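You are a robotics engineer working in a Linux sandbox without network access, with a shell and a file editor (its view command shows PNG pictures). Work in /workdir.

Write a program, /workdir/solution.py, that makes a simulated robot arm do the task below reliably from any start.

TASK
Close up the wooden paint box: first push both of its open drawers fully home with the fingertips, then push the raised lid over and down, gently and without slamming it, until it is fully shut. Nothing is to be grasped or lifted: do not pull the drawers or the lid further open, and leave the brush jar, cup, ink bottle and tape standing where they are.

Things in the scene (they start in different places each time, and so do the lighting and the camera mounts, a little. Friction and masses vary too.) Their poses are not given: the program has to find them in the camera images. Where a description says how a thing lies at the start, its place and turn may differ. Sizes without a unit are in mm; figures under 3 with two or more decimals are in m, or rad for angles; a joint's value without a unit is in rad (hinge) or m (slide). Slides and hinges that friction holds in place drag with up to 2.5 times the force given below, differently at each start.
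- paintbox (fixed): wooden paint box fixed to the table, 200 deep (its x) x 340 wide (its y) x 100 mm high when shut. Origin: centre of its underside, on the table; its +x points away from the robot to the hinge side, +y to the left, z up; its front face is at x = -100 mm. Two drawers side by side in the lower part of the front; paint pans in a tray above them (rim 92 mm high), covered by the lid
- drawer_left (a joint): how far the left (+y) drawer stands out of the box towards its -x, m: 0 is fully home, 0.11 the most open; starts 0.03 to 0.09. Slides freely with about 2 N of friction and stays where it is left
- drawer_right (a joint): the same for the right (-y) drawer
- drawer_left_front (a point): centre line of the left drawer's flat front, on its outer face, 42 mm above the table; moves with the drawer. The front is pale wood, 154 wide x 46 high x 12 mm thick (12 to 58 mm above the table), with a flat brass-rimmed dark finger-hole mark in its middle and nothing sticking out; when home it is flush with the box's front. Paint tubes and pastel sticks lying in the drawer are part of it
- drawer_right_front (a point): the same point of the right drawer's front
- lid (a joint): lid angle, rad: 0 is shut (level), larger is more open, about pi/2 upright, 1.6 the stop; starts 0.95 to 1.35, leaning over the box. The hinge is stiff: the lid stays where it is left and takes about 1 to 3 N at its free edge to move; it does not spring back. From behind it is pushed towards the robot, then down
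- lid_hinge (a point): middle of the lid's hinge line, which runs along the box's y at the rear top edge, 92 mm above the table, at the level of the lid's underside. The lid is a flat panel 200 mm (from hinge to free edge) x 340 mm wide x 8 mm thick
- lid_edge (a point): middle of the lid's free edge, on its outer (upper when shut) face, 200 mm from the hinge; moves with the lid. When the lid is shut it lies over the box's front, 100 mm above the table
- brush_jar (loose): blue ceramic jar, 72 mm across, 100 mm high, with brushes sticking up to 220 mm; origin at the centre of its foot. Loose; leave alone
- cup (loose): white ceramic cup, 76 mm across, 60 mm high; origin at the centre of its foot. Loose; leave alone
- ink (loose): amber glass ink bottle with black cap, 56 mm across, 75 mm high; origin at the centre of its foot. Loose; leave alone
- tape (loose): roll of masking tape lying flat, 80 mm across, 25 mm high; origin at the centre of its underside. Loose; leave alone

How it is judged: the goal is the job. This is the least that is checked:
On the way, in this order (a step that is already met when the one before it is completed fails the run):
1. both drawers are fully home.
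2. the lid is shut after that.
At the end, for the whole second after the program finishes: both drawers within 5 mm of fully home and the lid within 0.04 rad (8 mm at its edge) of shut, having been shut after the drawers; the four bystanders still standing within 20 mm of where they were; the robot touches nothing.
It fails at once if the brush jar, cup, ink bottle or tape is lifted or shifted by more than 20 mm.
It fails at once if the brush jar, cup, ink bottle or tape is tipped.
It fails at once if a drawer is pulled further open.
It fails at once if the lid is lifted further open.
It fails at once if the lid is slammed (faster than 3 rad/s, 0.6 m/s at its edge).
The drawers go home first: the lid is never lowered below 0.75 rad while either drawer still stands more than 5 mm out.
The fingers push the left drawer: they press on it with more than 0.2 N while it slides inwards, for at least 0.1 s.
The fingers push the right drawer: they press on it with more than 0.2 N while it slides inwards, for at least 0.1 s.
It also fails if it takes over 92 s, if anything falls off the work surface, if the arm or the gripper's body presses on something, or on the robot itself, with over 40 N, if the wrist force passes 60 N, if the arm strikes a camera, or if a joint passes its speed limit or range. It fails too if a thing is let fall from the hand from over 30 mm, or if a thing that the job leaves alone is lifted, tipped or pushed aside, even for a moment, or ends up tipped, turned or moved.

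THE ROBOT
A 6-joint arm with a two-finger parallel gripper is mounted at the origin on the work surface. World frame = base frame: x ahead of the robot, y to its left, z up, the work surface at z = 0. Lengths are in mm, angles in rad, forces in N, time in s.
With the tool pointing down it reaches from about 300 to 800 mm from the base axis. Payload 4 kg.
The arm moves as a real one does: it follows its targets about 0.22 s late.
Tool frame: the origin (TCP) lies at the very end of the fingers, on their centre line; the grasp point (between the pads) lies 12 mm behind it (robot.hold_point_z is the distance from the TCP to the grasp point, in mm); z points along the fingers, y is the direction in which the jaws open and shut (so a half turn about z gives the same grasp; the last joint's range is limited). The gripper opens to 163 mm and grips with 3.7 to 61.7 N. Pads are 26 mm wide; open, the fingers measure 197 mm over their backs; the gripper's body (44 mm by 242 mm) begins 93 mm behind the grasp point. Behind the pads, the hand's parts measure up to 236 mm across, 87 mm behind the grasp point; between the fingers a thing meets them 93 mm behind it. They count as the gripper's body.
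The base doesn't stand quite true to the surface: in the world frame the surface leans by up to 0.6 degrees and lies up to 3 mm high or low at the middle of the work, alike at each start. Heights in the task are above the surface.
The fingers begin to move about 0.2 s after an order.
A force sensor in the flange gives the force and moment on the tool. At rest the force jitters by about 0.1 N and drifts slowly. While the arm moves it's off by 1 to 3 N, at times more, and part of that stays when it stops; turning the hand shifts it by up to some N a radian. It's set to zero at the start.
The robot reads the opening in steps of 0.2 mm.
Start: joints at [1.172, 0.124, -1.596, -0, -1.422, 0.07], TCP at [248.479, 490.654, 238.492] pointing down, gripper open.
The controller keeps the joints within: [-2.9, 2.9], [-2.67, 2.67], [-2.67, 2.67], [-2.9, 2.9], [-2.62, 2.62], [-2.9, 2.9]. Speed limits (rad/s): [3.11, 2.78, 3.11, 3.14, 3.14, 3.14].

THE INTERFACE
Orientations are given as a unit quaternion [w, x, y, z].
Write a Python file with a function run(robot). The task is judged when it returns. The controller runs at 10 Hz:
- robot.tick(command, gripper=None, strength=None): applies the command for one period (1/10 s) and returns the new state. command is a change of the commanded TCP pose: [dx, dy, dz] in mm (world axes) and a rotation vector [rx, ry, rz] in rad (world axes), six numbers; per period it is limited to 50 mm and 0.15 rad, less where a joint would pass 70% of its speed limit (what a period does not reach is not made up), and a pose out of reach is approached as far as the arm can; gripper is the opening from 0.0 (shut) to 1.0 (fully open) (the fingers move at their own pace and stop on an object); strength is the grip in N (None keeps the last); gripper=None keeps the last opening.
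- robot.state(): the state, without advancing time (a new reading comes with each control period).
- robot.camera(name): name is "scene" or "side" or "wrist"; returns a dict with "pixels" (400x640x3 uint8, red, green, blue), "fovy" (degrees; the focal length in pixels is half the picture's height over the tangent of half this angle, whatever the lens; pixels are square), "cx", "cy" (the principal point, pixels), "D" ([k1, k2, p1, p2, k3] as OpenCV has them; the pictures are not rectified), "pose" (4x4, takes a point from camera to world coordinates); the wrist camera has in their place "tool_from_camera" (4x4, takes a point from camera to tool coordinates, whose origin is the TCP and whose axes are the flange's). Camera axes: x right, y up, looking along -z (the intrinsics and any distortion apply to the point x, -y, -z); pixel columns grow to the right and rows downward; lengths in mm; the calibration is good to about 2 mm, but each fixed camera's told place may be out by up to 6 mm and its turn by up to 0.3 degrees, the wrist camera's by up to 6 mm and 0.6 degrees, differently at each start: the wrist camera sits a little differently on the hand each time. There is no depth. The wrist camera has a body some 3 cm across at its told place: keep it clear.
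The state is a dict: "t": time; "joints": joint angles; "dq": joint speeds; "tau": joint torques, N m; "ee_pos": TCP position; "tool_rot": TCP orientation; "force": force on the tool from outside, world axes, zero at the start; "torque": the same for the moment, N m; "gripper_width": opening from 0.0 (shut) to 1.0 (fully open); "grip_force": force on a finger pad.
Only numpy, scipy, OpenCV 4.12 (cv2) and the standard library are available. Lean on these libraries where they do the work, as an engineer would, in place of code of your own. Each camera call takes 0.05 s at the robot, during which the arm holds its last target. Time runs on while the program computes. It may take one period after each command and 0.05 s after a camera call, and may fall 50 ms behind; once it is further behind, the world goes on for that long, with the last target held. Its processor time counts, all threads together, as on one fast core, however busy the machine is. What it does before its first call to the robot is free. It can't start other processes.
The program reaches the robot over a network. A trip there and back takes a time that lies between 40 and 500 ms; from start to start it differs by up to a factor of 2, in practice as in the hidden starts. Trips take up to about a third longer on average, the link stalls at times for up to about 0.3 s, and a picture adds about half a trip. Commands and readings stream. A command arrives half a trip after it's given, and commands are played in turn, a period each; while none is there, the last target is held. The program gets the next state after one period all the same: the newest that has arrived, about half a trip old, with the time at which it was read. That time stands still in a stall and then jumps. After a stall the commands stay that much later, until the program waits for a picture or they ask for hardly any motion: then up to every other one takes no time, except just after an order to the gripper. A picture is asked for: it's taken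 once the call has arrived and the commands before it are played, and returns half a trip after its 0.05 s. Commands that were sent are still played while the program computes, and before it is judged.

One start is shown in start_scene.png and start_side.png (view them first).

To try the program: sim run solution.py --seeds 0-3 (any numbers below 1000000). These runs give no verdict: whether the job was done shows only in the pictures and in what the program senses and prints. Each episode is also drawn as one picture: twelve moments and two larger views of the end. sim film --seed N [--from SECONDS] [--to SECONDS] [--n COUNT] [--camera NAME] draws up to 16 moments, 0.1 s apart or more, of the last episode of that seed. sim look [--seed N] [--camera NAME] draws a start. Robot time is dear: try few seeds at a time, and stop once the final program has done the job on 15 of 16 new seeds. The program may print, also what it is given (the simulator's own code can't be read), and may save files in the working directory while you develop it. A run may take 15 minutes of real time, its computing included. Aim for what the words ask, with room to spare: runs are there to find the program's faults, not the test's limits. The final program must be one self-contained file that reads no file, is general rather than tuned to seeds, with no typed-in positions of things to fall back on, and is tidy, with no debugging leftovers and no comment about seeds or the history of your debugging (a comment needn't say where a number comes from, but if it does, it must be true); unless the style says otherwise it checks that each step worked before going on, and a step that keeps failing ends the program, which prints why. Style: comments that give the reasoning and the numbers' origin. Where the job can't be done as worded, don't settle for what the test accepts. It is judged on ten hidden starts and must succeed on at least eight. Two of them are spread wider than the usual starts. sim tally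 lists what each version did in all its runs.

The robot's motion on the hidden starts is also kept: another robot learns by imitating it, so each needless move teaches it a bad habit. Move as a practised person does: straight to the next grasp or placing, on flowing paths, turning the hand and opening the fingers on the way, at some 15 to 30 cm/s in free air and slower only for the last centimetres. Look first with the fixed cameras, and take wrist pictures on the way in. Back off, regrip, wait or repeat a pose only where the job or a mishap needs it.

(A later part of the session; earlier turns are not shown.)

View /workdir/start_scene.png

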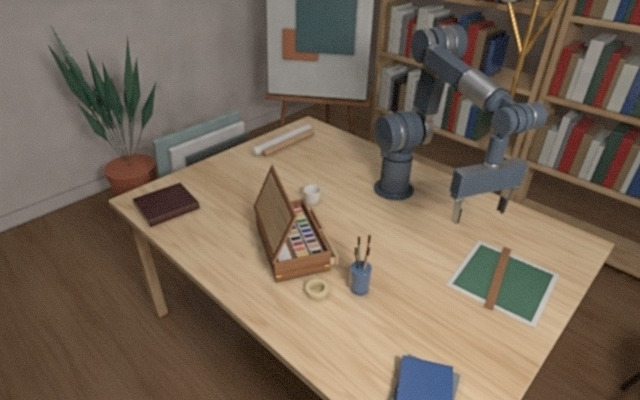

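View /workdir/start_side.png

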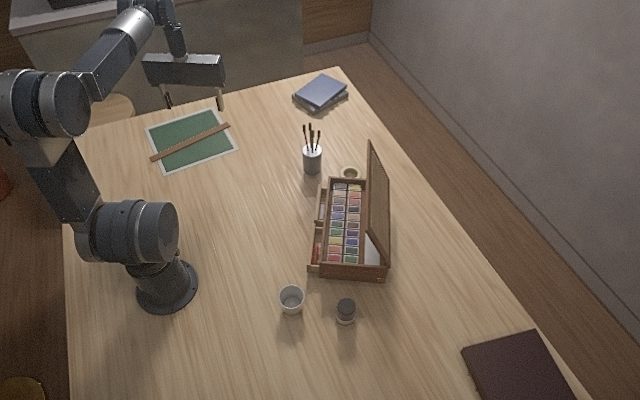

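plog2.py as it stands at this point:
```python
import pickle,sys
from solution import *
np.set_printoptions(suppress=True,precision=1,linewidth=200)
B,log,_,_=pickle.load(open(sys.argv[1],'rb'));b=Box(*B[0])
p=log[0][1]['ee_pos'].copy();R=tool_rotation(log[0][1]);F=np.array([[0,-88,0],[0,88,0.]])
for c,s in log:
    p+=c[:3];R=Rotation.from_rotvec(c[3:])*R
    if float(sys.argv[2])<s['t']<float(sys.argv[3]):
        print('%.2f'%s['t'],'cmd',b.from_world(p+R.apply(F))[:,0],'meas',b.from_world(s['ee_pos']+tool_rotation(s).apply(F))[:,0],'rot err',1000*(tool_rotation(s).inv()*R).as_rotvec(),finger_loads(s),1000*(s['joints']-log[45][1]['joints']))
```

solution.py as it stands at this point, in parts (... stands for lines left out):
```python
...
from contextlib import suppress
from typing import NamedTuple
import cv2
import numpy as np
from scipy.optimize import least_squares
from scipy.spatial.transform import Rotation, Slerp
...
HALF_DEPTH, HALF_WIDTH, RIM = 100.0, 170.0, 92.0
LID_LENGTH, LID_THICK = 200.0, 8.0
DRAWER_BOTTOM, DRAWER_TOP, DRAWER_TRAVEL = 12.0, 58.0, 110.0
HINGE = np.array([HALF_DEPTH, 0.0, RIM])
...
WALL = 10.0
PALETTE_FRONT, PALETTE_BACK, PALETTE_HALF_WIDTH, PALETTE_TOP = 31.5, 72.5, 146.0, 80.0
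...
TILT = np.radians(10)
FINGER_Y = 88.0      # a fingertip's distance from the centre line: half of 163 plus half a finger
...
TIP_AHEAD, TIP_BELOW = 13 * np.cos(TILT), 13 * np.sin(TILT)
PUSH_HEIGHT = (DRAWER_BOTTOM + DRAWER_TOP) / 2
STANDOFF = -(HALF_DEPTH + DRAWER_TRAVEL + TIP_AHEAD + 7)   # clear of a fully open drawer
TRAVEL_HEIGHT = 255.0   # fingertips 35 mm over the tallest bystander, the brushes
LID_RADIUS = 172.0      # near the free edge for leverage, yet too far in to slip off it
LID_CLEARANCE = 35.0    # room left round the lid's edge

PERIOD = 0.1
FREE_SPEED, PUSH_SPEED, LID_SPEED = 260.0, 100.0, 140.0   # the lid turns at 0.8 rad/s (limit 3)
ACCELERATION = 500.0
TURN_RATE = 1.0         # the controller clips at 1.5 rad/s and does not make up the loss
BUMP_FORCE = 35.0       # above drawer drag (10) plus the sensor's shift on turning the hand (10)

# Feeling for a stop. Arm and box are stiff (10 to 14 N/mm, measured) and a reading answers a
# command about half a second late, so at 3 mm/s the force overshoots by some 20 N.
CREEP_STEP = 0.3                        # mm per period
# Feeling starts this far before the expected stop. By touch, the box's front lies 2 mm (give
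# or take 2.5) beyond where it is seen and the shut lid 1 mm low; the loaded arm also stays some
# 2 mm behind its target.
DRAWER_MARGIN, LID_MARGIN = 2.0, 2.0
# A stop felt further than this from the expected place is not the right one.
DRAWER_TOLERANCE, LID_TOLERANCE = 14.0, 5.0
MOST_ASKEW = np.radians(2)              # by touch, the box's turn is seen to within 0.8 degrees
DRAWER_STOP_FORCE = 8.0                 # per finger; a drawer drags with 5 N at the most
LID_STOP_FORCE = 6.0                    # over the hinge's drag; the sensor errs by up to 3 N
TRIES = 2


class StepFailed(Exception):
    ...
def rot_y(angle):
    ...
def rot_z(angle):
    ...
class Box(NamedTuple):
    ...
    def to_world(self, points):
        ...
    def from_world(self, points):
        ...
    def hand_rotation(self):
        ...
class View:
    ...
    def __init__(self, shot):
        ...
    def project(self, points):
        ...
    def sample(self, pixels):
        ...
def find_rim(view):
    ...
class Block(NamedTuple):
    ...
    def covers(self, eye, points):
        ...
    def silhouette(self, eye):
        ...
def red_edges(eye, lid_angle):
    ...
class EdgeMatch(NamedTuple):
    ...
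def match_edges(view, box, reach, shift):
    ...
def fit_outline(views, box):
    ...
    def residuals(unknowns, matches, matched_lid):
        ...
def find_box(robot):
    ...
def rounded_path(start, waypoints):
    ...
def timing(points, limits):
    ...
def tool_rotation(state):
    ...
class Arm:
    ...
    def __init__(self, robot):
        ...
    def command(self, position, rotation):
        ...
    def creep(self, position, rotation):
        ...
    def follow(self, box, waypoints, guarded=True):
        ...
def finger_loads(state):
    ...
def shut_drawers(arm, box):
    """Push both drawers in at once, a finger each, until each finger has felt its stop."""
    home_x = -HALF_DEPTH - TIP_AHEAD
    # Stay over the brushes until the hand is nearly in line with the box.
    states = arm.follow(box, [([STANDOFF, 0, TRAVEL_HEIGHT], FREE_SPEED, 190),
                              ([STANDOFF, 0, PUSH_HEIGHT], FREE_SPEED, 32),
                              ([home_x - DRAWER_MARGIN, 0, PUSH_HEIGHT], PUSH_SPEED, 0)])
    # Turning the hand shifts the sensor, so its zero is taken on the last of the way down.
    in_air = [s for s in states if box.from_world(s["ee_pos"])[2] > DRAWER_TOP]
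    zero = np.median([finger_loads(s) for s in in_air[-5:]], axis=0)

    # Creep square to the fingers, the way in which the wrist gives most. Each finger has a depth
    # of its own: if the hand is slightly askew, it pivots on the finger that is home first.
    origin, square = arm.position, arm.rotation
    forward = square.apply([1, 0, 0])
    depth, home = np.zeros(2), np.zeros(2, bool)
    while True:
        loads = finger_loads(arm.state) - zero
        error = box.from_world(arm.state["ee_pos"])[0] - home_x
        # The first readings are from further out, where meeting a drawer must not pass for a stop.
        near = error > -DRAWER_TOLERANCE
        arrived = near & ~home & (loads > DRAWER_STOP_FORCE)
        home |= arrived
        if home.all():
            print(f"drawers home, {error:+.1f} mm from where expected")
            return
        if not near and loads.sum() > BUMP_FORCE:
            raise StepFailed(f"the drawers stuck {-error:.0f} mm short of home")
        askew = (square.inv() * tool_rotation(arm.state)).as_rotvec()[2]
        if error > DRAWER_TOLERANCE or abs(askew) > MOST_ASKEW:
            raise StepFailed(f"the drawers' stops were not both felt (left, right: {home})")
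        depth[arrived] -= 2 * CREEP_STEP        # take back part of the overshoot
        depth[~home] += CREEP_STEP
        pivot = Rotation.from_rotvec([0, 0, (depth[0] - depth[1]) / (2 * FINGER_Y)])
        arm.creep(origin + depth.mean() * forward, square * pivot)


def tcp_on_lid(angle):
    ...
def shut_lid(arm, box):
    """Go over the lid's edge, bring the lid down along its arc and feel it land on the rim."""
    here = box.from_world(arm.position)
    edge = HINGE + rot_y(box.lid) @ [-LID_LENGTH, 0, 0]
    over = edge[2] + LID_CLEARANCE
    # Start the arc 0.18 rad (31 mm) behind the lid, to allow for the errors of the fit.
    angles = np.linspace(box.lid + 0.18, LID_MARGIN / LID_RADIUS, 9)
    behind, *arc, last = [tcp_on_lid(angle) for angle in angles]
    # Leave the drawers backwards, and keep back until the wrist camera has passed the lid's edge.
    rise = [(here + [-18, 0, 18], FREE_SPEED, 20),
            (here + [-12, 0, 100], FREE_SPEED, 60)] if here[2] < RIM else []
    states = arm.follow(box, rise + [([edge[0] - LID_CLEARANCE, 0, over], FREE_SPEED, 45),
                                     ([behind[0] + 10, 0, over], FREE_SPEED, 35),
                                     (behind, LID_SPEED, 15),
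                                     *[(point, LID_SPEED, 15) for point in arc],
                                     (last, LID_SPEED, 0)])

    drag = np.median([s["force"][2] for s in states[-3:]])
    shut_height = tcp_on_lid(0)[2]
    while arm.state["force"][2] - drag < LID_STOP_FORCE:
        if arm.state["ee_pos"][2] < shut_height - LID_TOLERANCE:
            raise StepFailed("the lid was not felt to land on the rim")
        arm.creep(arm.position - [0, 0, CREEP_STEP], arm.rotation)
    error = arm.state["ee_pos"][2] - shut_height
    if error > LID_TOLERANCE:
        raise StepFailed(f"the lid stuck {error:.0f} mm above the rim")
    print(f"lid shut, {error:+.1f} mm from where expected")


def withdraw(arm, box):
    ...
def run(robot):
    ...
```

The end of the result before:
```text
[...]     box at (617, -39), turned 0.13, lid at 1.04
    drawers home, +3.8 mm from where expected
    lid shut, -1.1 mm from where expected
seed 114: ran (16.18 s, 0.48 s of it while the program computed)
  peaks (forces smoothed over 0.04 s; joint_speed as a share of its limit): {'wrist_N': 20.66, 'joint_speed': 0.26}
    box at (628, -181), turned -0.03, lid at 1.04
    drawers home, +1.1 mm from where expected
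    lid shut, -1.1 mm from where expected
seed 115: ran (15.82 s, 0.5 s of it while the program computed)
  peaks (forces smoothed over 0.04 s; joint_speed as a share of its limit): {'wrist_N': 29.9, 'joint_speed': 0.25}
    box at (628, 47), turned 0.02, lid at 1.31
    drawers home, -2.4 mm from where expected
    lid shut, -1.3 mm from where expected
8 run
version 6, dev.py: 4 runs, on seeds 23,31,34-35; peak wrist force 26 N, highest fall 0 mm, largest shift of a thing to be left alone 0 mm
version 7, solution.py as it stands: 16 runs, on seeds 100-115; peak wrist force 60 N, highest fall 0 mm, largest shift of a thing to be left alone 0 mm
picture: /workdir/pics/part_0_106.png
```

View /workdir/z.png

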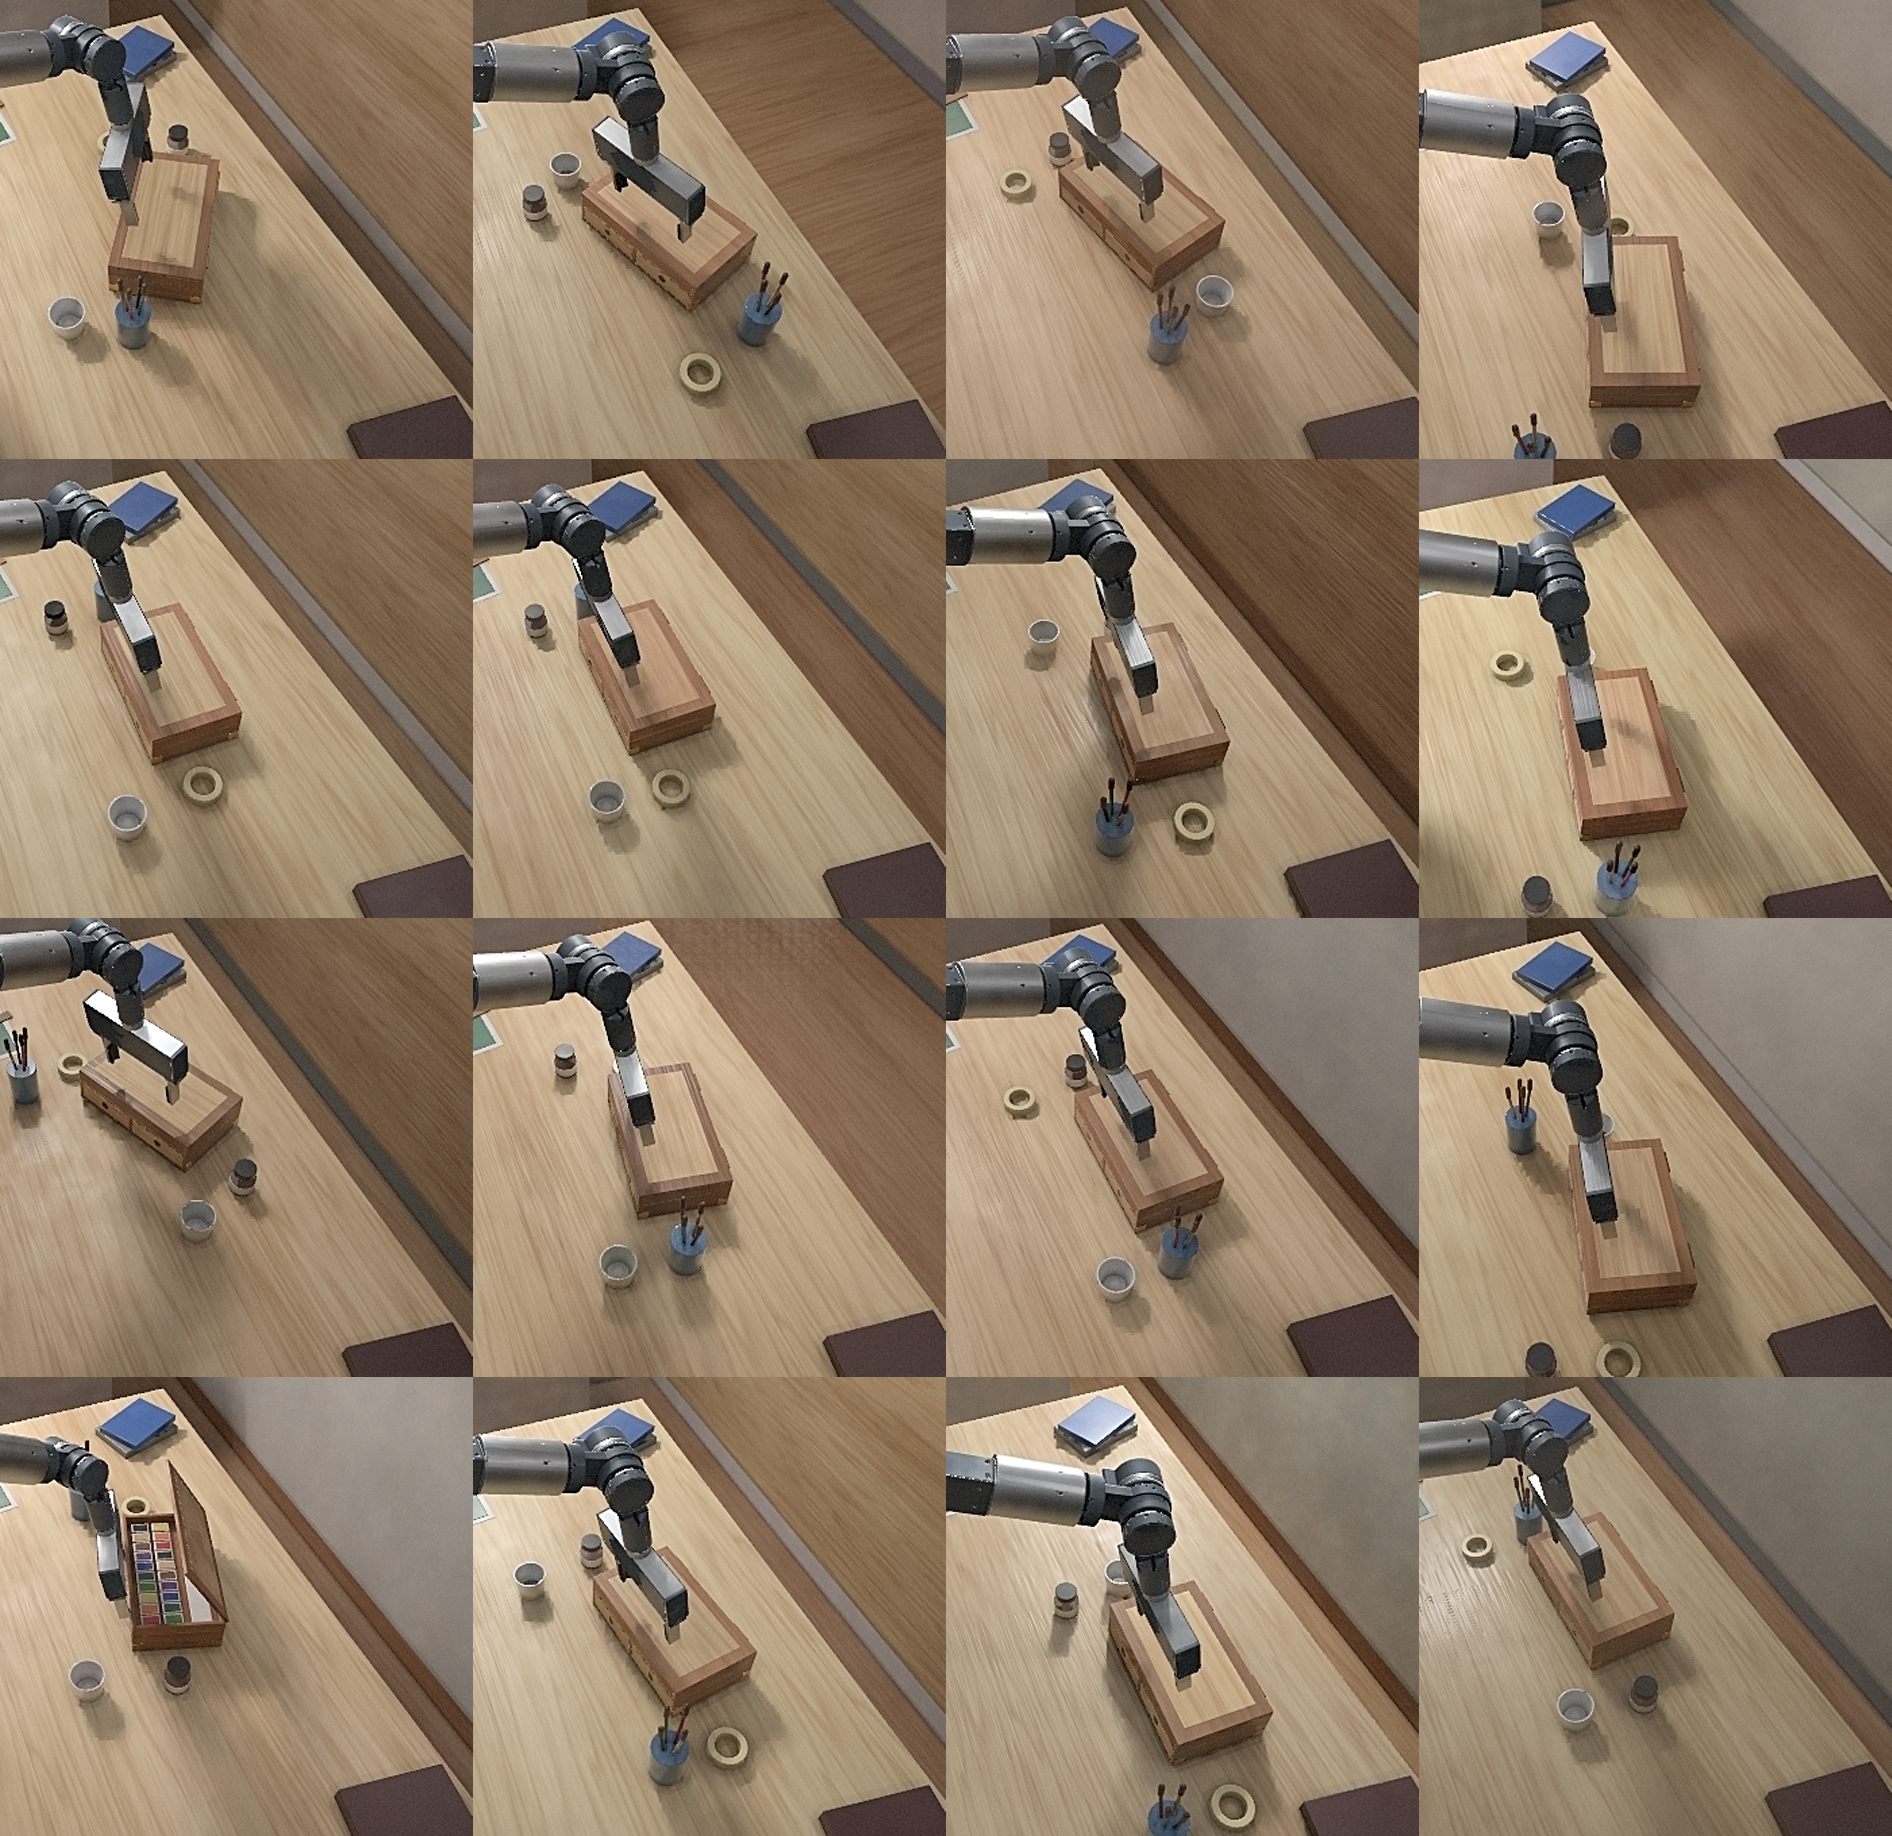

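```bash
cd /workdir; python3 - <<'E'
s=open('solution.py').read()
def r(a,b):
    global s
    assert a in s,a
    s=s.replace(a,b)
i=s.index("# Feeling for a stop.");j=s.index("# A stop felt further")
s=s[:i]+'''# Feeling for a stop. Arm and box are stiff (10 to 14 N/mm, measured) and a reading answers a
# command about half a second late, so at 3 to 4 mm/s the force overshoots by some 20 N.
DRAWER_STEP, LID_STEP = 0.4, 0.3        # mm per period; the arm is stiffer downwards
# Feeling starts this far before the expected stop. The two cameras' calibration errors can put
# the box's front some 8 mm out. The lid's height rests on the table's, true to about 1 mm by touch.
DRAWER_MARGIN, LID_MARGIN = 9.0, 2.0
'''+s[j:]
r("2 * CREEP_STEP        #","2 * DRAWER_STEP       #")
r("+= CREEP_STEP","+= DRAWER_STEP")
r("[0, 0, CREEP_STEP]","[0, 0, LID_STEP]")
r("= 14.0, 5.0","= 15.0, 5.0")
open('solution.py','w').write(s)
E
awk 'length>100' solution.py; mv runs/* runs_old/; cat solution.py wrap.txt > dev.py; sim run dev.py --seeds 111,112 | grep -v drawn; python3 plog2.py runs/62*.pkl 4.5 8.5 | cut -c1-95
python3 - <<'E'
import pickle,glob
from solution import *
B,log,shots,end=pickle.load(open(glob.glob('runs/62*')[0],'rb'));b=Box(*B[0]);ims=[]
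for s in shots[:2]:
    v=View(s);c=v.project(b.to_world([[0,0,110]]))[0].astype(int)-[90,90]
    im=cv2.resize(s['pixels'][c[1]:c[1]+180,c[0]:c[0]+180,::-1],None,fx=4,fy=4,interpolation=cv2.INTER_CUBIC)
    for u in (v.project(b.to_world(red_edges(b.from_world(v.eye),b.lid)[0]))-c+.5)*4: cv2.circle(im,tuple(u.astype(int)),1,(0,255,0),-1)
    ims.append(im)
cv2.imwrite('z.png',np.hstack(ims))
E
```

View /workdir/z.png

View /workdir/pics/part_0_106.png

```text
seed 111: ran (18.92 s, 0.36 s of it while the program computed)
  peaks (forces smoothed over 0.04 s; joint_speed as a share of its limit): {'wrist_N': 27.09, 'joint_speed': 0.26}
  printed:
    box at (574, -197), turned -0.32, lid at 1.33
    drawers home, -6.0 mm from where expected
    lid shut, -0.8 mm from where expected
seed 112: ran (17.02 s, 0.39 s of it while the program computed)
  peaks (forces smoothed over 0.04 s; joint_speed as a share of its limit): {'wrist_N': 25.33, 'joint_speed': 0.21}
  printed:
    box at (625, 65), turned -0.32, lid at 1.03
    drawers home, -6.8 mm from where expected
    lid shut, -1.2 mm from where expected
2 run
4.53 cmd [-141. -141.] meas [-194.4 -194.5] rot err [ 1.  -1.5 -0.1] [-0.2 -0.6] [ 108.3 -164.6
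4.67 cmd [-131.3 -131.3] meas [-179.7 -179.7] rot err [ 2.2 -1.9  0.6] [-0.1  2. ] [  85.4 -129
4.75 cmd [-124.2 -124.2] meas [-172.4 -172.4] rot err [ 1.5 -1.5  0.3] [-0.1  1.8] [  73.8 -112
4.85 cmd [-121.8 -121.8] meas [-163.  -162.8] rot err [ 1.2 -0.9  1.3] [2.8 2. ] [ 58.9 -90.6 -
4.94 cmd [-121.4 -121.4] meas [-154.4 -154.3] rot err [ 1.2 -0.6  0.8] [2.2 2.3] [ 46.3 -71.4 -
5.05 cmd [-121. -121.] meas [-144.2 -144.1] rot err [ 1.  -0.6  0.9] [2.2 2. ] [ 31.5 -49.2 -53
5.15 cmd [-120.6 -120.6] meas [-135.2 -135.1] rot err [ 0.9 -0.7  0.7] [2.4 1.9] [ 19.1 -29.7 -
5.28 cmd [-120.2 -120.2] meas [-126.9 -126.9] rot err [ 0.9 -1.1  0.3] [1.9 1.5] [  8.  -11.7 -
5.36 cmd [-119.8 -119.8] meas [-123.9 -123.9] rot err [ 0.6 -1.1  0. ] [2.1 1.6] [ 4.  -5.5 -6.
5.45 cmd [-119.4 -119.4] meas [-122.6 -122.5] rot err [ 0.3 -1.1  0.2] [2.4 1.6] [ 2.  -2.6 -3.
5.56 cmd [-119. -119.] meas [-121.9 -121.8] rot err [-0.  -1.   0.6] [2.3 1.6] [ 0.8 -1.2 -1.4 
5.67 cmd [-118.6 -118.6] meas [-121.3 -121.2] rot err [-0.1 -1.   0.8] [2.4 1.7] [0. 0. 0. 0. 0
5.74 cmd [-118.2 -118.3] meas [-120.9 -120.8] rot err [-0.1 -1.   0.8] [2.5 1.9] [-0.5  0.8  0.
5.83 cmd [-117.9 -117.9] meas [-120.8 -120.5] rot err [-0.2 -0.8  1.8] [5.6 1.6] [-0.9  1.5  1.
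5.97 cmd [-117.5 -117.5] meas [-120.6 -120.1] rot err [-0.2 -0.4  3.2] [9.8 1.6] [-1.4  2.5  2.
6.04 cmd [-118.2 -117.1] meas [-120.6 -120. ] rot err [-0.2 -0.  -3.4] [10.7  1.7] [-1.6  2.8  
6.17 cmd [-118.2 -116.7] meas [-120.6 -119.8] rot err [ 0.1  0.8 -5. ] [13.2  1.8] [-2.   3.7  
6.25 cmd [-118.2 -116.3] meas [-120.5 -119.7] rot err [ 0.2  1.3 -6.8] [14.6  1.8] [-2.2  4.2  
6.36 cmd [-118.2 -115.9] meas [-120.5 -119.6] rot err [ 0.4  1.9 -8.4] [16.4  1.9] [-2.5  4.9  
6.46 cmd [-118.2 -115.5] meas [-120.5 -119.2] rot err [ 0.4  2.  -8.7] [15.7  2.2] [ -2.8   5.3
6.56 cmd [-118.2 -115.1] meas [-120.5 -118.9] rot err [ 0.4  2.  -8.7] [14.1  2.4] [ -3.1   5.5
6.67 cmd [-118.2 -114.7] meas [-120.5 -118.7] rot err [ 0.2  2.2 -9.7] [12.5  5.3] [ -3.4   5.8
6.74 cmd [-118.2 -114.3] meas [-120.5 -118.6] rot err [  0.1   2.5 -11.5] [10.8  7.4] [ -3.6   
6.87 cmd [-120.  -116.1] meas [-120.6 -118.5] rot err [  0.1   3.1 -10.7] [ 7.9 10.6] [ -3.9   
6.97 cmd [-125.2 -121.2] meas [-120.7 -118.5] rot err [  0.1   3.6 -10. ] [ 5.9 12.8] [ -4.1   
7.05 cmd [-131.6 -127.7] meas [-120.7 -118.4] rot err [ 0.2  4.  -9.3] [ 4.2 14.9] [ -4.3   7.3
7.12 cmd [-134.8 -131. ] meas [-120.8 -118.4] rot err [ 0.3  4.4 -8.5] [ 2.6 16.8] [ -4.4   7.6
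7.24 cmd [-133.8 -130. ] meas [-120.9 -118.4] rot err [ 0.4  4.7 -7.3] [ 0.5 16.7] [ -4.5   7.6
7.35 cmd [-130.6 -127. ] meas [-121.  -118.6] rot err [-0.4  4.  -6.6] [-0.5  9.7] [ -4.5   4. 
7.46 cmd [-124.6 -121.3] meas [-122.5 -119.5] rot err [-2.9 -0.4 -2.9] [-0.3 -1.1] [ -1.7 -13.7
7.58 cmd [-116.1 -113. ] meas [-127.7 -124.4] rot err [-2.2 -2.   0.9] [-0.2 -1.1] [  5.8 -47.2
7.65 cmd [-105.2 -102.5] meas [-130.4 -126.8] rot err [-1.2 -3.   4.3] [-0.2 -1.2] [  9.7 -69.6
7.77 cmd [-92.5 -90.2] meas [-132.4 -128.5] rot err [ 3.5 -1.4  9.2] [ 0.4 -0.3] [  11.1  -99.3
7.85 cmd [-79.7 -77.7] meas [-131.  -126.8] rot err [ 3.2 -1.3 13.1] [ 0.5 -0.4] [  11.  -116.9
7.97 cmd [-66.8 -65.2] meas [-124.7 -120.4] rot err [ 1.8 -3.  15.7] [ 0.5 -0.4] [   5.2 -135.3
8.07 cmd [-55.  -53.7] meas [-116.4 -112.4] rot err [ 1.  -4.1 15.9] [ 0.4 -0.1] [  -4.5 -142.3
8.15 cmd [-41.8 -40.8] meas [-107.9 -104.2] rot err [ 0.3 -5.3 15.5] [ 0.4 -0.3] [ -14.8 -142.2
8.28 cmd [-26.4 -25.6] meas [-93.1 -90. ] rot err [-1.1 -7.6 13.6] [ 0.  -0.6] [ -32.  -133.2  
8.35 cmd [-8.2 -7.7] meas [-83.9 -81.1] rot err [-1.  -7.6 13. ] [-0.2 -1. ] [ -42.7 -122.4  26
8.47 cmd [13.5 13.8] meas [-69.5 -67.1] rot err [-0.8 -7.5 11.4] [-0.2 -0.8] [ -58.7 -101.1  34
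```

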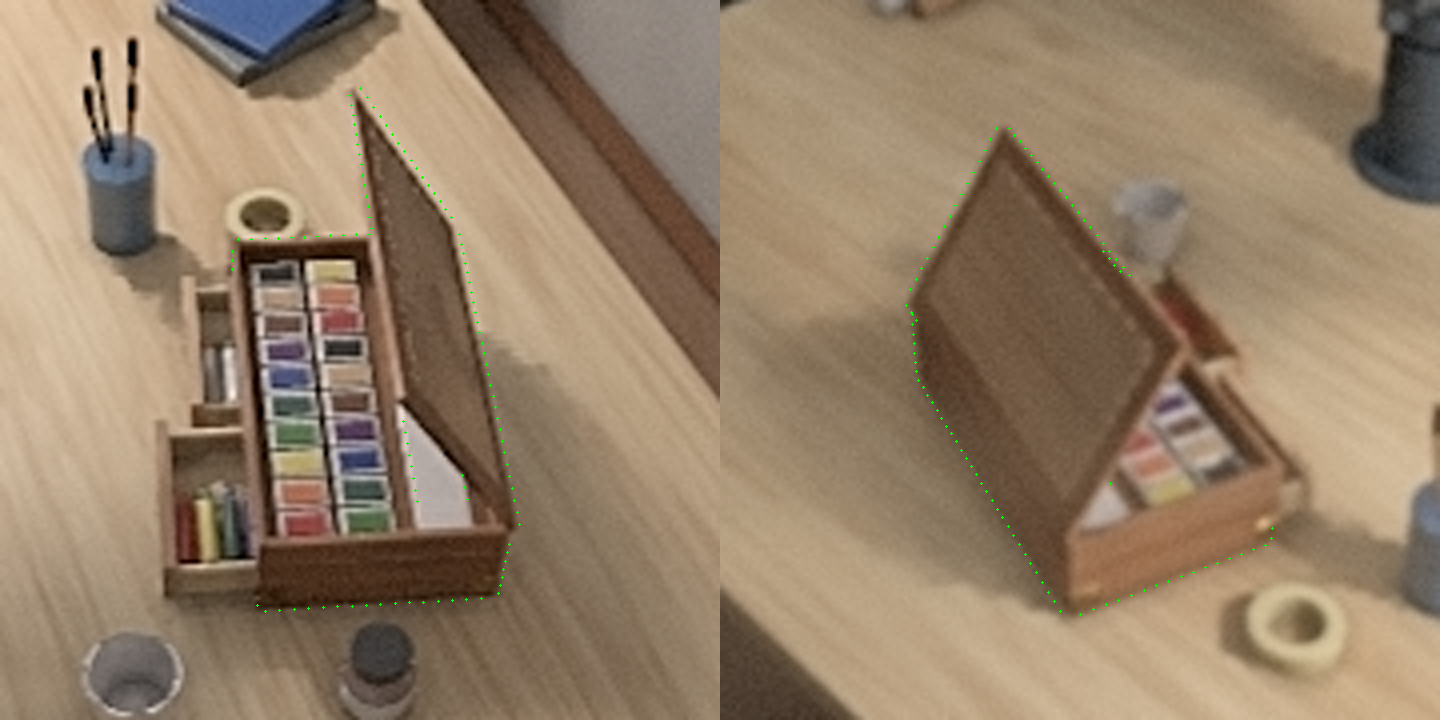

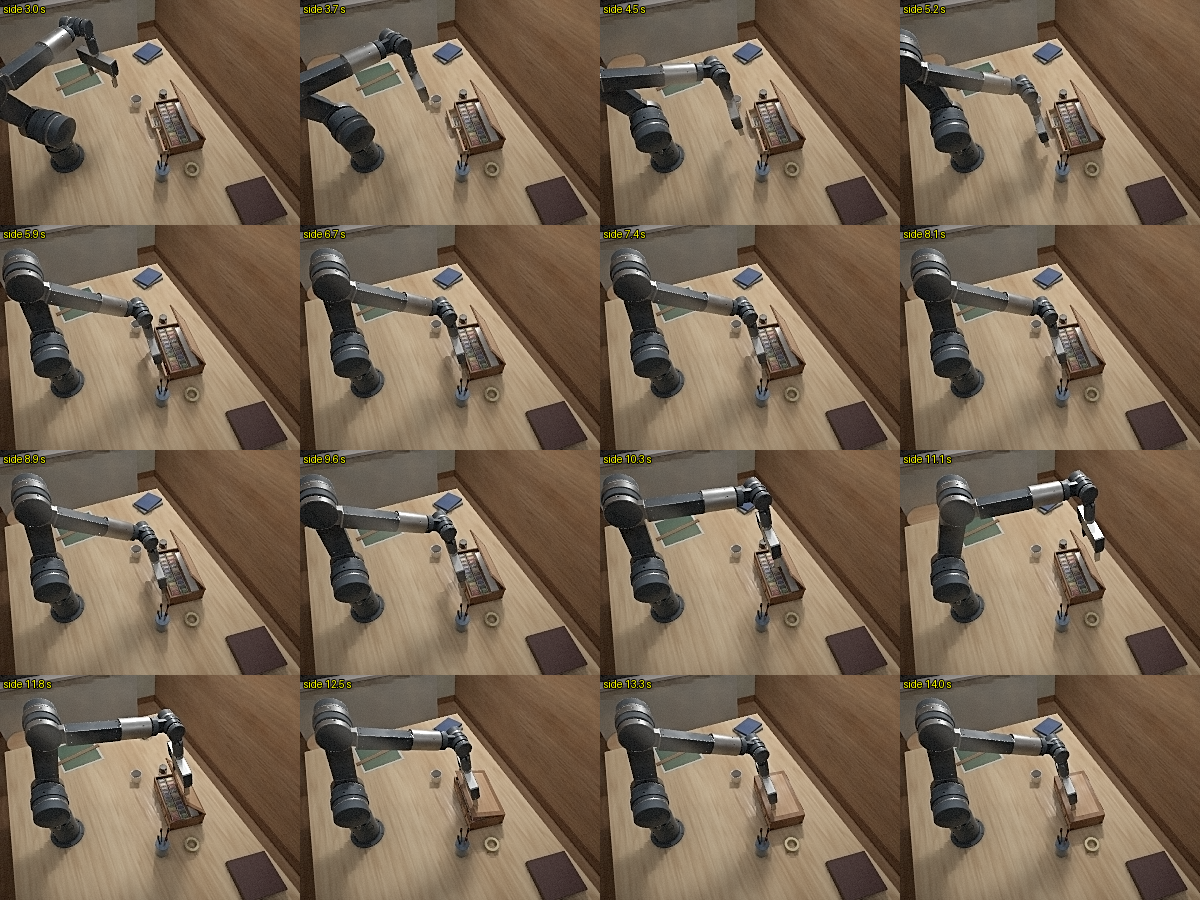

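```bash
cd /workdir; sim run solution.py --seeds 200-207 | grep -v -e "printed:" -e drawn
```

```text
seed 200: ran (17.52 s, 0.51 s of it while the program computed)
  peaks (forces smoothed over 0.04 s; joint_speed as a share of its limit): {'wrist_N': 19.5, 'joint_speed': 0.23}
    box at (588, 189), turned 0.29, lid at 1.20
    drawers home, -0.8 mm from where expected
    lid shut, -1.1 mm from where expected
seed 201: ran (16.39 s, 0.69 s of it while the program computed)
  peaks (forces smoothed over 0.04 s; joint_speed as a share of its limit): {'wrist_N': 25.99, 'joint_speed': 0.21}
    box at (599, 31), turned 0.08, lid at 1.08
    drawers home, -3.5 mm from where expected
    lid shut, -1.0 mm from where expected
seed 202: ran (17.12 s, 0.6 s of it while the program computed)
  peaks (forces smoothed over 0.04 s; joint_speed as a share of its limit): {'wrist_N': 20.59, 'joint_speed': 0.25}
    box at (574, -84), turned -0.15, lid at 1.18
    drawers home, -3.8 mm from where expected
    lid shut, -0.8 mm from where expected
seed 203: ran (17.44 s, 0.49 s of it while the program computed)
  peaks (forces smoothed over 0.04 s; joint_speed as a share of its limit): {'wrist_N': 29.88, 'joint_speed': 0.24}
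    box at (632, -98), turned -0.08, lid at 1.07
    drawers home, -4.3 mm from where expected
    lid shut, -1.3 mm from where expected
seed 204: ran (16.98 s, 0.64 s of it while the program computed)
  peaks (forces smoothed over 0.04 s; joint_speed as a share of its limit): {'wrist_N': 24.25, 'joint_speed': 0.22}
    box at (626, 116), turned -0.11, lid at 1.13
    drawers home, -0.4 mm from where expected
    lid shut, -1.3 mm from where expected
seed 205: ran (18.03 s, 0.5 s of it while the program computed)
  peaks (forces smoothed over 0.04 s; joint_speed as a share of its limit): {'wrist_N': 25.3, 'joint_speed': 0.25}
    box at (651, 54), turned -0.10, lid at 1.27
    drawers home, +1.3 mm from where expected
    lid shut, -1.4 mm from where expected
seed 206: ran (17.65 s, 0.53 s of it while the program computed)
  peaks (forces smoothed over 0.04 s; joint_speed as a share of its limit): {'wrist_N': 22.15, 'joint_speed': 0.23}
    box at (653, 43), turned 0.27, lid at 1.14
    drawers home, +1.4 mm from where expected
    lid shut, -1.3 mm from where expected
seed 207: ran (18.67 s, 0.53 s of it while the program computed)
  peaks (forces smoothed over 0.04 s; joint_speed as a share of its limit): {'wrist_N': 21.69, 'joint_speed': 0.22}
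    box at (609, 24), turned -0.21, lid at 1.17
    drawers home, +6.5 mm from where expected
    lid shut, -1.1 mm from where expected
8 run
```

```bash
cd /workdir; sim run solution.py --seeds 208-215 | grep -v -e "printed:" -e drawn; sim tally | tail -3; python3 - <<'E'
import cv2,glob,numpy as np
fs=[sorted(glob.glob(f'pics/film_*_{s}.png'))[-1] for s in range(200,216)]
ims=[cv2.resize(cv2.imread(f)[745:1085,800:1150],None,fx=1.35,fy=1.35,interpolation=cv2.INTER_CUBIC) for f in fs]
cv2.imwrite('z.png',np.vstack([np.hstack(ims[i:i+4]) for i in range(0,16,4)]))
E
sed -n '44,62p;395,470p' solution.py
```

View /workdir/z.png

```text
seed 208: ran (16.79 s, 0.59 s of it while the program computed)
  peaks (forces smoothed over 0.04 s; joint_speed as a share of its limit): {'wrist_N': 25.06, 'joint_speed': 0.24}
    box at (605, 94), turned 0.39, lid at 1.31
    drawers home, -4.0 mm from where expected
    lid shut, -1.0 mm from where expected
seed 209: ran (16.48 s, 0.53 s of it while the program computed)
  peaks (forces smoothed over 0.04 s; joint_speed as a share of its limit): {'wrist_N': 25.14, 'joint_speed': 0.23}
    box at (620, 44), turned -0.39, lid at 1.26
    drawers home, -0.6 mm from where expected
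    lid shut, -1.2 mm from where expected
seed 210: ran (17.32 s, 0.62 s of it while the program computed)
  peaks (forces smoothed over 0.04 s; joint_speed as a share of its limit): {'wrist_N': 22.43, 'joint_speed': 0.24}
    box at (627, 26), turned 0.39, lid at 1.06
    drawers home, +0.2 mm from where expected
    lid shut, -1.1 mm from where expected
seed 211: ran (18.88 s, 0.53 s of it while the program computed)
  peaks (forces smoothed over 0.04 s; joint_speed as a share of its limit): {'wrist_N': 22.68, 'joint_speed': 0.23}
    box at (619, 69), turned 0.20, lid at 1.21
    drawers home, +5.4 mm from where expected
    lid shut, -1.2 mm from where expected
seed 212: ran (17.97 s, 0.27 s of it while the program computed)
  peaks (forces smoothed over 0.04 s; joint_speed as a share of its limit): {'wrist_N': 20.45, 'joint_speed': 0.22}
    box at (635, -50), turned -0.04, lid at 1.03
    drawers home, +4.6 mm from where expected
    lid shut, -1.2 mm from where expected
seed 213: ran (18.45 s, 0.39 s of it while the program computed)
  peaks (forces smoothed over 0.04 s; joint_speed as a share of its limit): {'wrist_N': 20.05, 'joint_speed': 0.21}
    box at (597, 171), turned 0.16, lid at 1.06
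    drawers home, +3.7 mm from where expected
    lid shut, -1.1 mm from where expected
seed 214: ran (16.61 s, 0.49 s of it while the program computed)
  peaks (forces smoothed over 0.04 s; joint_speed as a share of its limit): {'wrist_N': 24.9, 'joint_speed': 0.26}
    box at (628, -62), turned 0.46, lid at 1.27
    drawers home, -3.7 mm from where expected
    lid shut, -1.0 mm from where expected
seed 215: ran (15.86 s, 0.53 s of it while the program computed)
  peaks (forces smoothed over 0.04 s; joint_speed as a share of its limit): {'wrist_N': 24.7, 'joint_speed': 0.25}
    box at (630, -27), turned 0.40, lid at 1.11
    drawers home, -5.9 mm from where expected
    lid shut, -1.0 mm from where expected
8 run
version 7, solution.py: 16 runs, on seeds 100-115; peak wrist force 60 N, highest fall 0 mm, largest shift of a thing to be left alone 0 mm
version 8, dev.py: 2 runs, on seeds 111-112; peak wrist force 27 N, highest fall 0 mm, largest shift of a thing to be left alone 0 mm
version 9, solution.py as it stands: 16 runs, on seeds 200-215; peak wrist force 30 N, highest fall 0 mm, largest shift of a thing to be left alone 0 mm
ACCELERATION = 500.0
TURN_RATE = 1.0         # the controller clips at 1.5 rad/s and does not make up the loss
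BUMP_FORCE = 35.0       # above drawer drag (10) plus the sensor's shift on turning the hand (10)

# Feeling for a stop. Arm and box are stiff (10 to 14 N/mm, measured) and a reading answers a
# command about half a second late, so at 3 to 4 mm/s the force overshoots by some 20 N.
DRAWER_STEP, LID_STEP = 0.4, 0.3        # mm per period; the arm is stiffer downwards
# Feeling starts this far before the expected stop. The two cameras' calibration errors can put
# the box's front some 8 mm out. The lid's height rests on the table's, true to about 1 mm by touch.
DRAWER_MARGIN, LID_MARGIN = 9.0, 2.0
# A stop felt further than this from the expected place is not the right one.
DRAWER_TOLERANCE, LID_TOLERANCE = 15.0, 5.0
MOST_ASKEW = np.radians(2)              # by touch, the box's turn is seen to within 0.8 degrees
DRAWER_STOP_FORCE = 8.0                 # per finger; a drawer drags with 5 N at the most
LID_STOP_FORCE = 6.0                    # over the hinge's drag; the sensor errs by up to 3 N
TRIES = 2


class StepFailed(Exception):
        depth[~home] += DRAWER_STEP
        pivot = Rotation.from_rotvec([0, 0, (depth[0] - depth[1]) / (2 * FINGER_Y)])
        arm.creep(origin + depth.mean() * forward, square * pivot)


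def tcp_on_lid(angle):
    """The TCP, in the box frame, when the fingertips touch the lid's outer face."""
    return HINGE + rot_y(angle) @ [-LID_RADIUS, 0, LID_THICK] + [TIP_AHEAD, 0, TIP_BELOW]


def shut_lid(arm, box):
    """Go over the lid's edge, bring the lid down along its arc and feel it land on the rim."""
    here = box.from_world(arm.position)
    edge = HINGE + rot_y(box.lid) @ [-LID_LENGTH, 0, 0]
    over = edge[2] + LID_CLEARANCE
    # Start the arc 0.18 rad (31 mm) behind the lid, to allow for the errors of the fit.
    angles = np.linspace(box.lid + 0.18, LID_MARGIN / LID_RADIUS, 9)
    behind, *arc, last = [tcp_on_lid(angle) for angle in angles]
    # Leave the drawers backwards, and keep back until the wrist camera has passed the lid's edge.
    rise = [(here + [-18, 0, 18], FREE_SPEED, 20),
            (here + [-12, 0, 100], FREE_SPEED, 60)] if here[2] < RIM else []
    states = arm.follow(box, rise + [([edge[0] - LID_CLEARANCE, 0, over], FREE_SPEED, 45),
                                     ([behind[0] + 10, 0, over], FREE_SPEED, 35),
                                     (behind, LID_SPEED, 15),
                                     *[(point, LID_SPEED, 15) for point in arc],
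                                     (last, LID_SPEED, 0)])

    drag = np.median([s["force"][2] for s in states[-3:]])
    shut_height = tcp_on_lid(0)[2]
    while arm.state["force"][2] - drag < LID_STOP_FORCE:
        if arm.state["ee_pos"][2] < shut_height - LID_TOLERANCE:
            raise StepFailed("the lid was not felt to land on the rim")
        arm.creep(arm.position - [0, 0, LID_STEP], arm.rotation)
    error = arm.state["ee_pos"][2] - shut_height
    if error > LID_TOLERANCE:
        raise StepFailed(f"the lid stuck {error:.0f} mm above the rim")
    print(f"lid shut, {error:+.1f} mm from where expected")


def withdraw(arm, box):
    """After a mishap: get clear, in front of the box, where the cameras can see past the hand."""
    x, y, z = box.from_world(arm.position)
    top = RIM + LID_LENGTH + LID_CLEARANCE
    # In front of the box the way out is backwards, over the lid it is upwards.
    out = [STANDOFF, y, z + 10] if x < -HALF_DEPTH + DRAWER_TOLERANCE else [x, y, top + 10]
    arm.follow(box, [(out, PUSH_SPEED, 20), ([STANDOFF, 0, top], FREE_SPEED, 0)], guarded=False)


def run(robot):
    try:
        box = find_box(robot)
        arm = Arm(robot)
        for step in (shut_drawers, shut_lid):
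            for tries_left in reversed(range(TRIES)):
                try:
                    step(arm, box)
                    break
                except StepFailed as why:
                    withdraw(arm, box)
                    if not tries_left:
                        raise
                    print(f"{why}; looking again")
                    # A half-shut lid defeats the fit. The old result then still serves: the box
                    # is fixed, and a sweep from the old angle meets the lid at any lower one.
                    with suppress(StepFailed):
                        box = find_box(robot)
        # Lift off, so that the robot ends touching nothing.
        arm.follow(box, [(box.from_world(arm.position) + [0, 0, 60], FREE_SPEED, 0)], guarded=False)
    except StepFailed as why:
        print(f"giving up: {why}")
```

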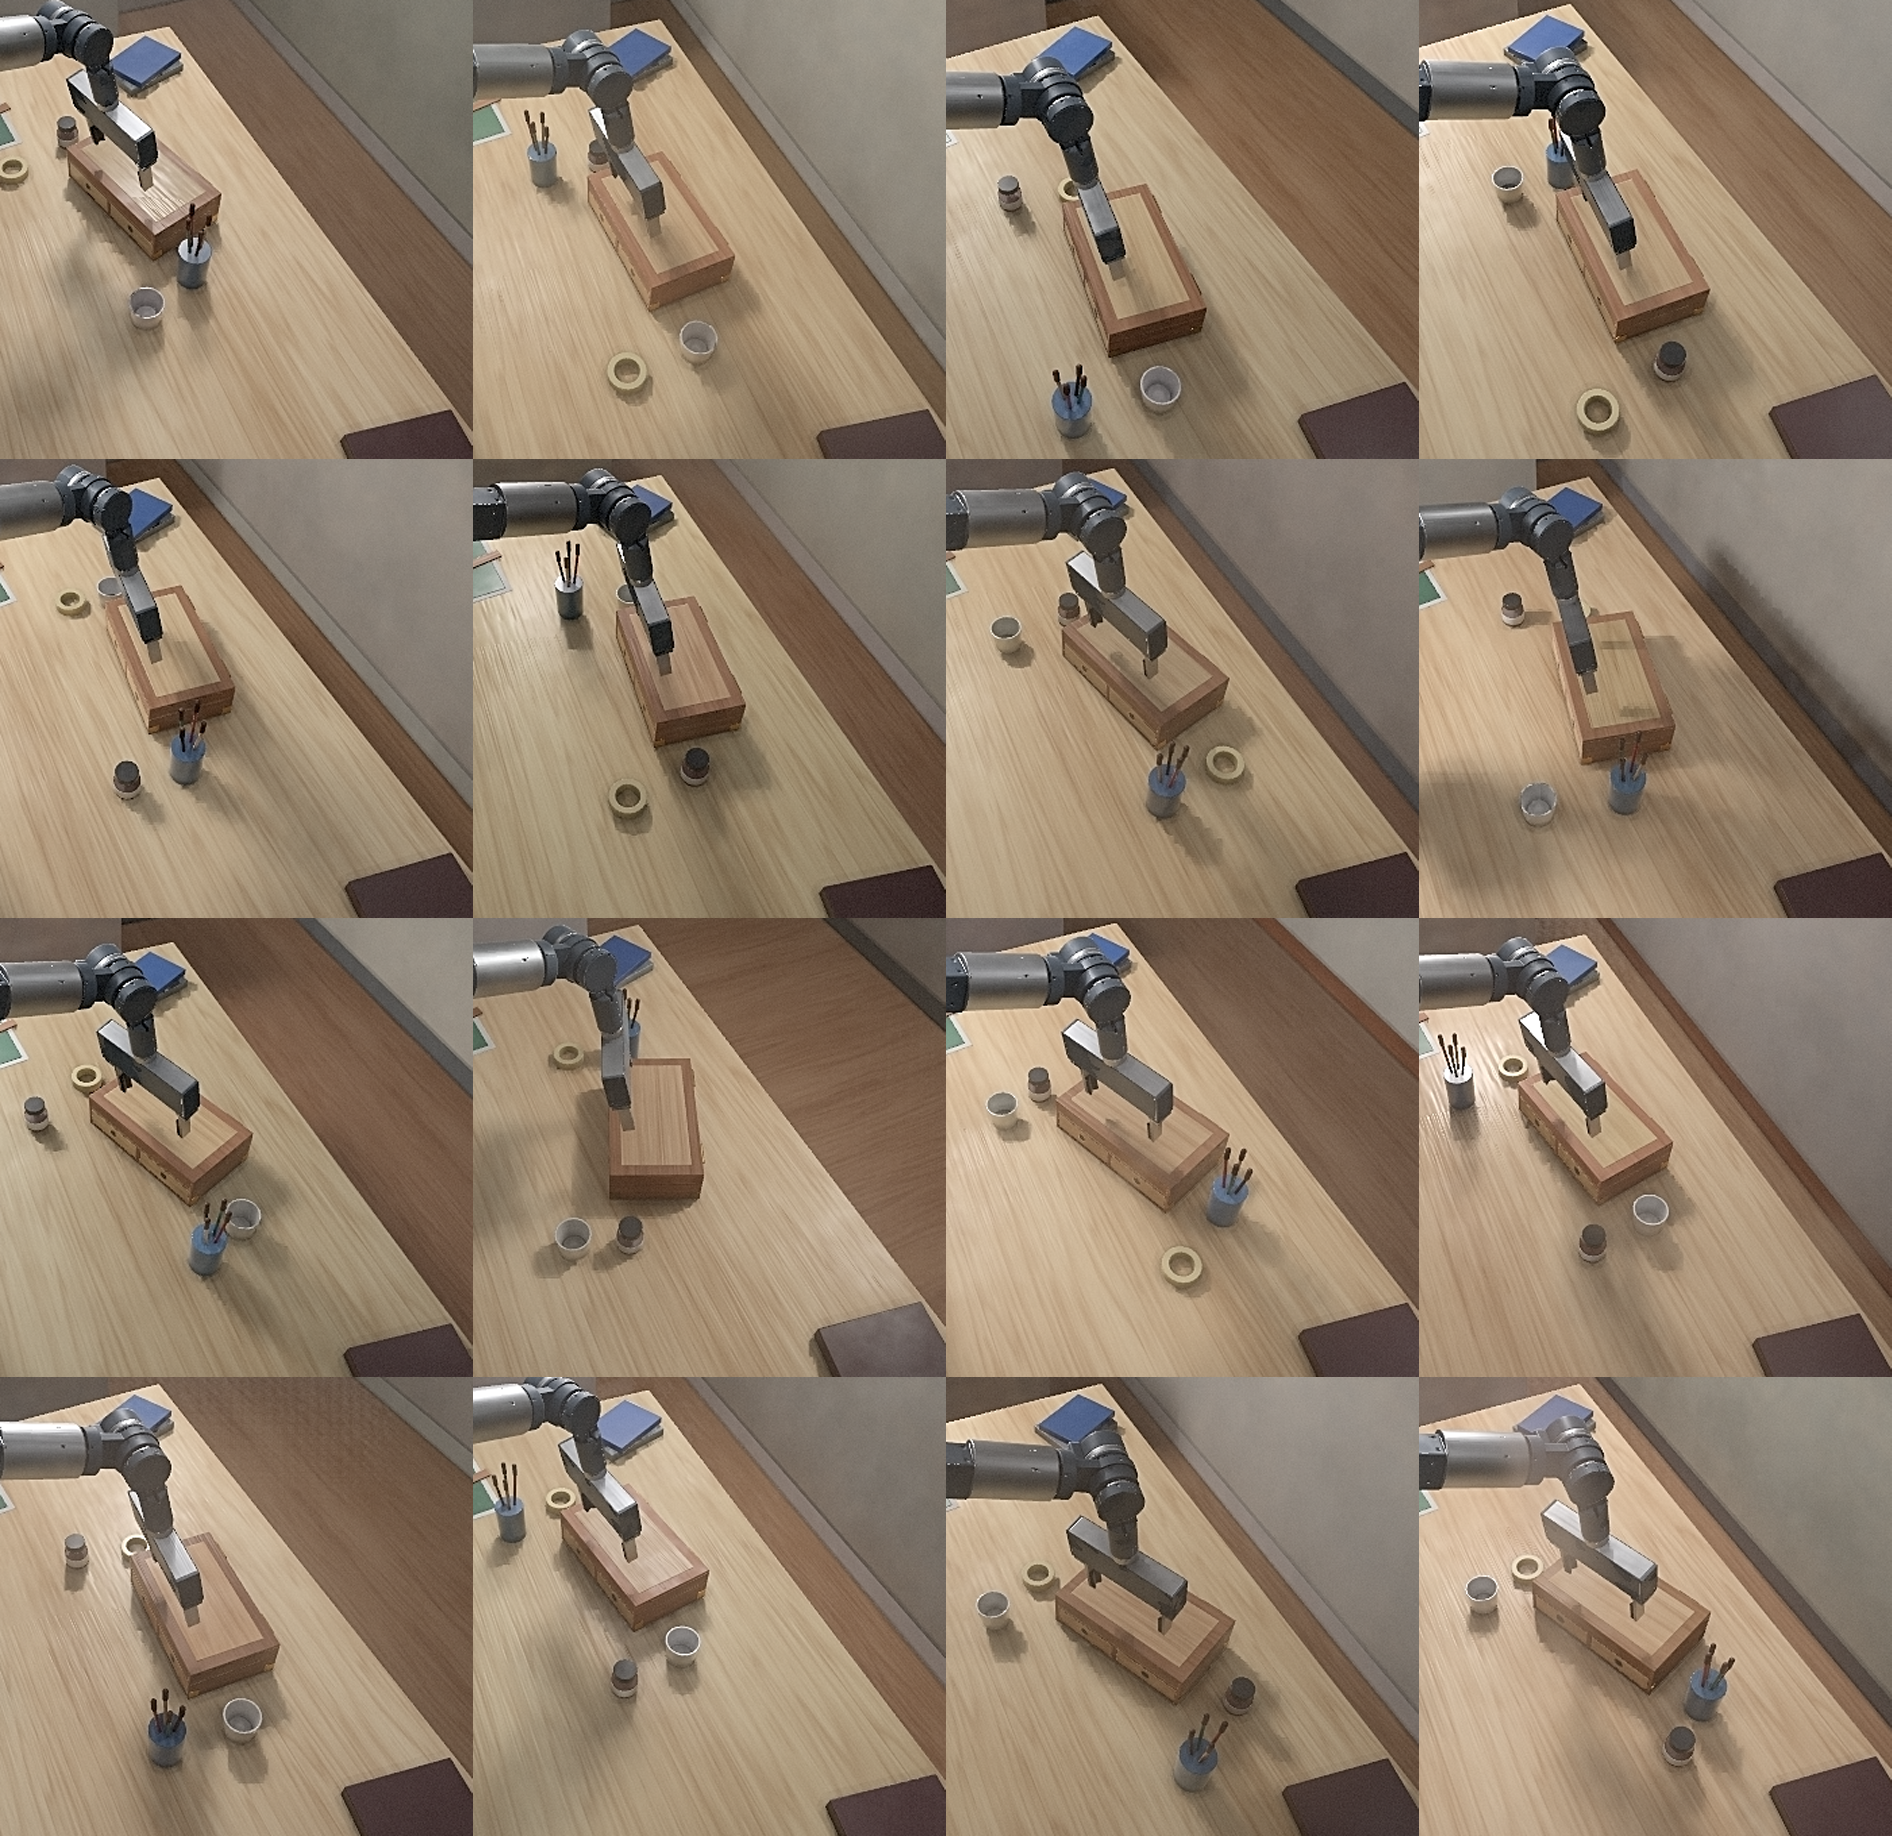

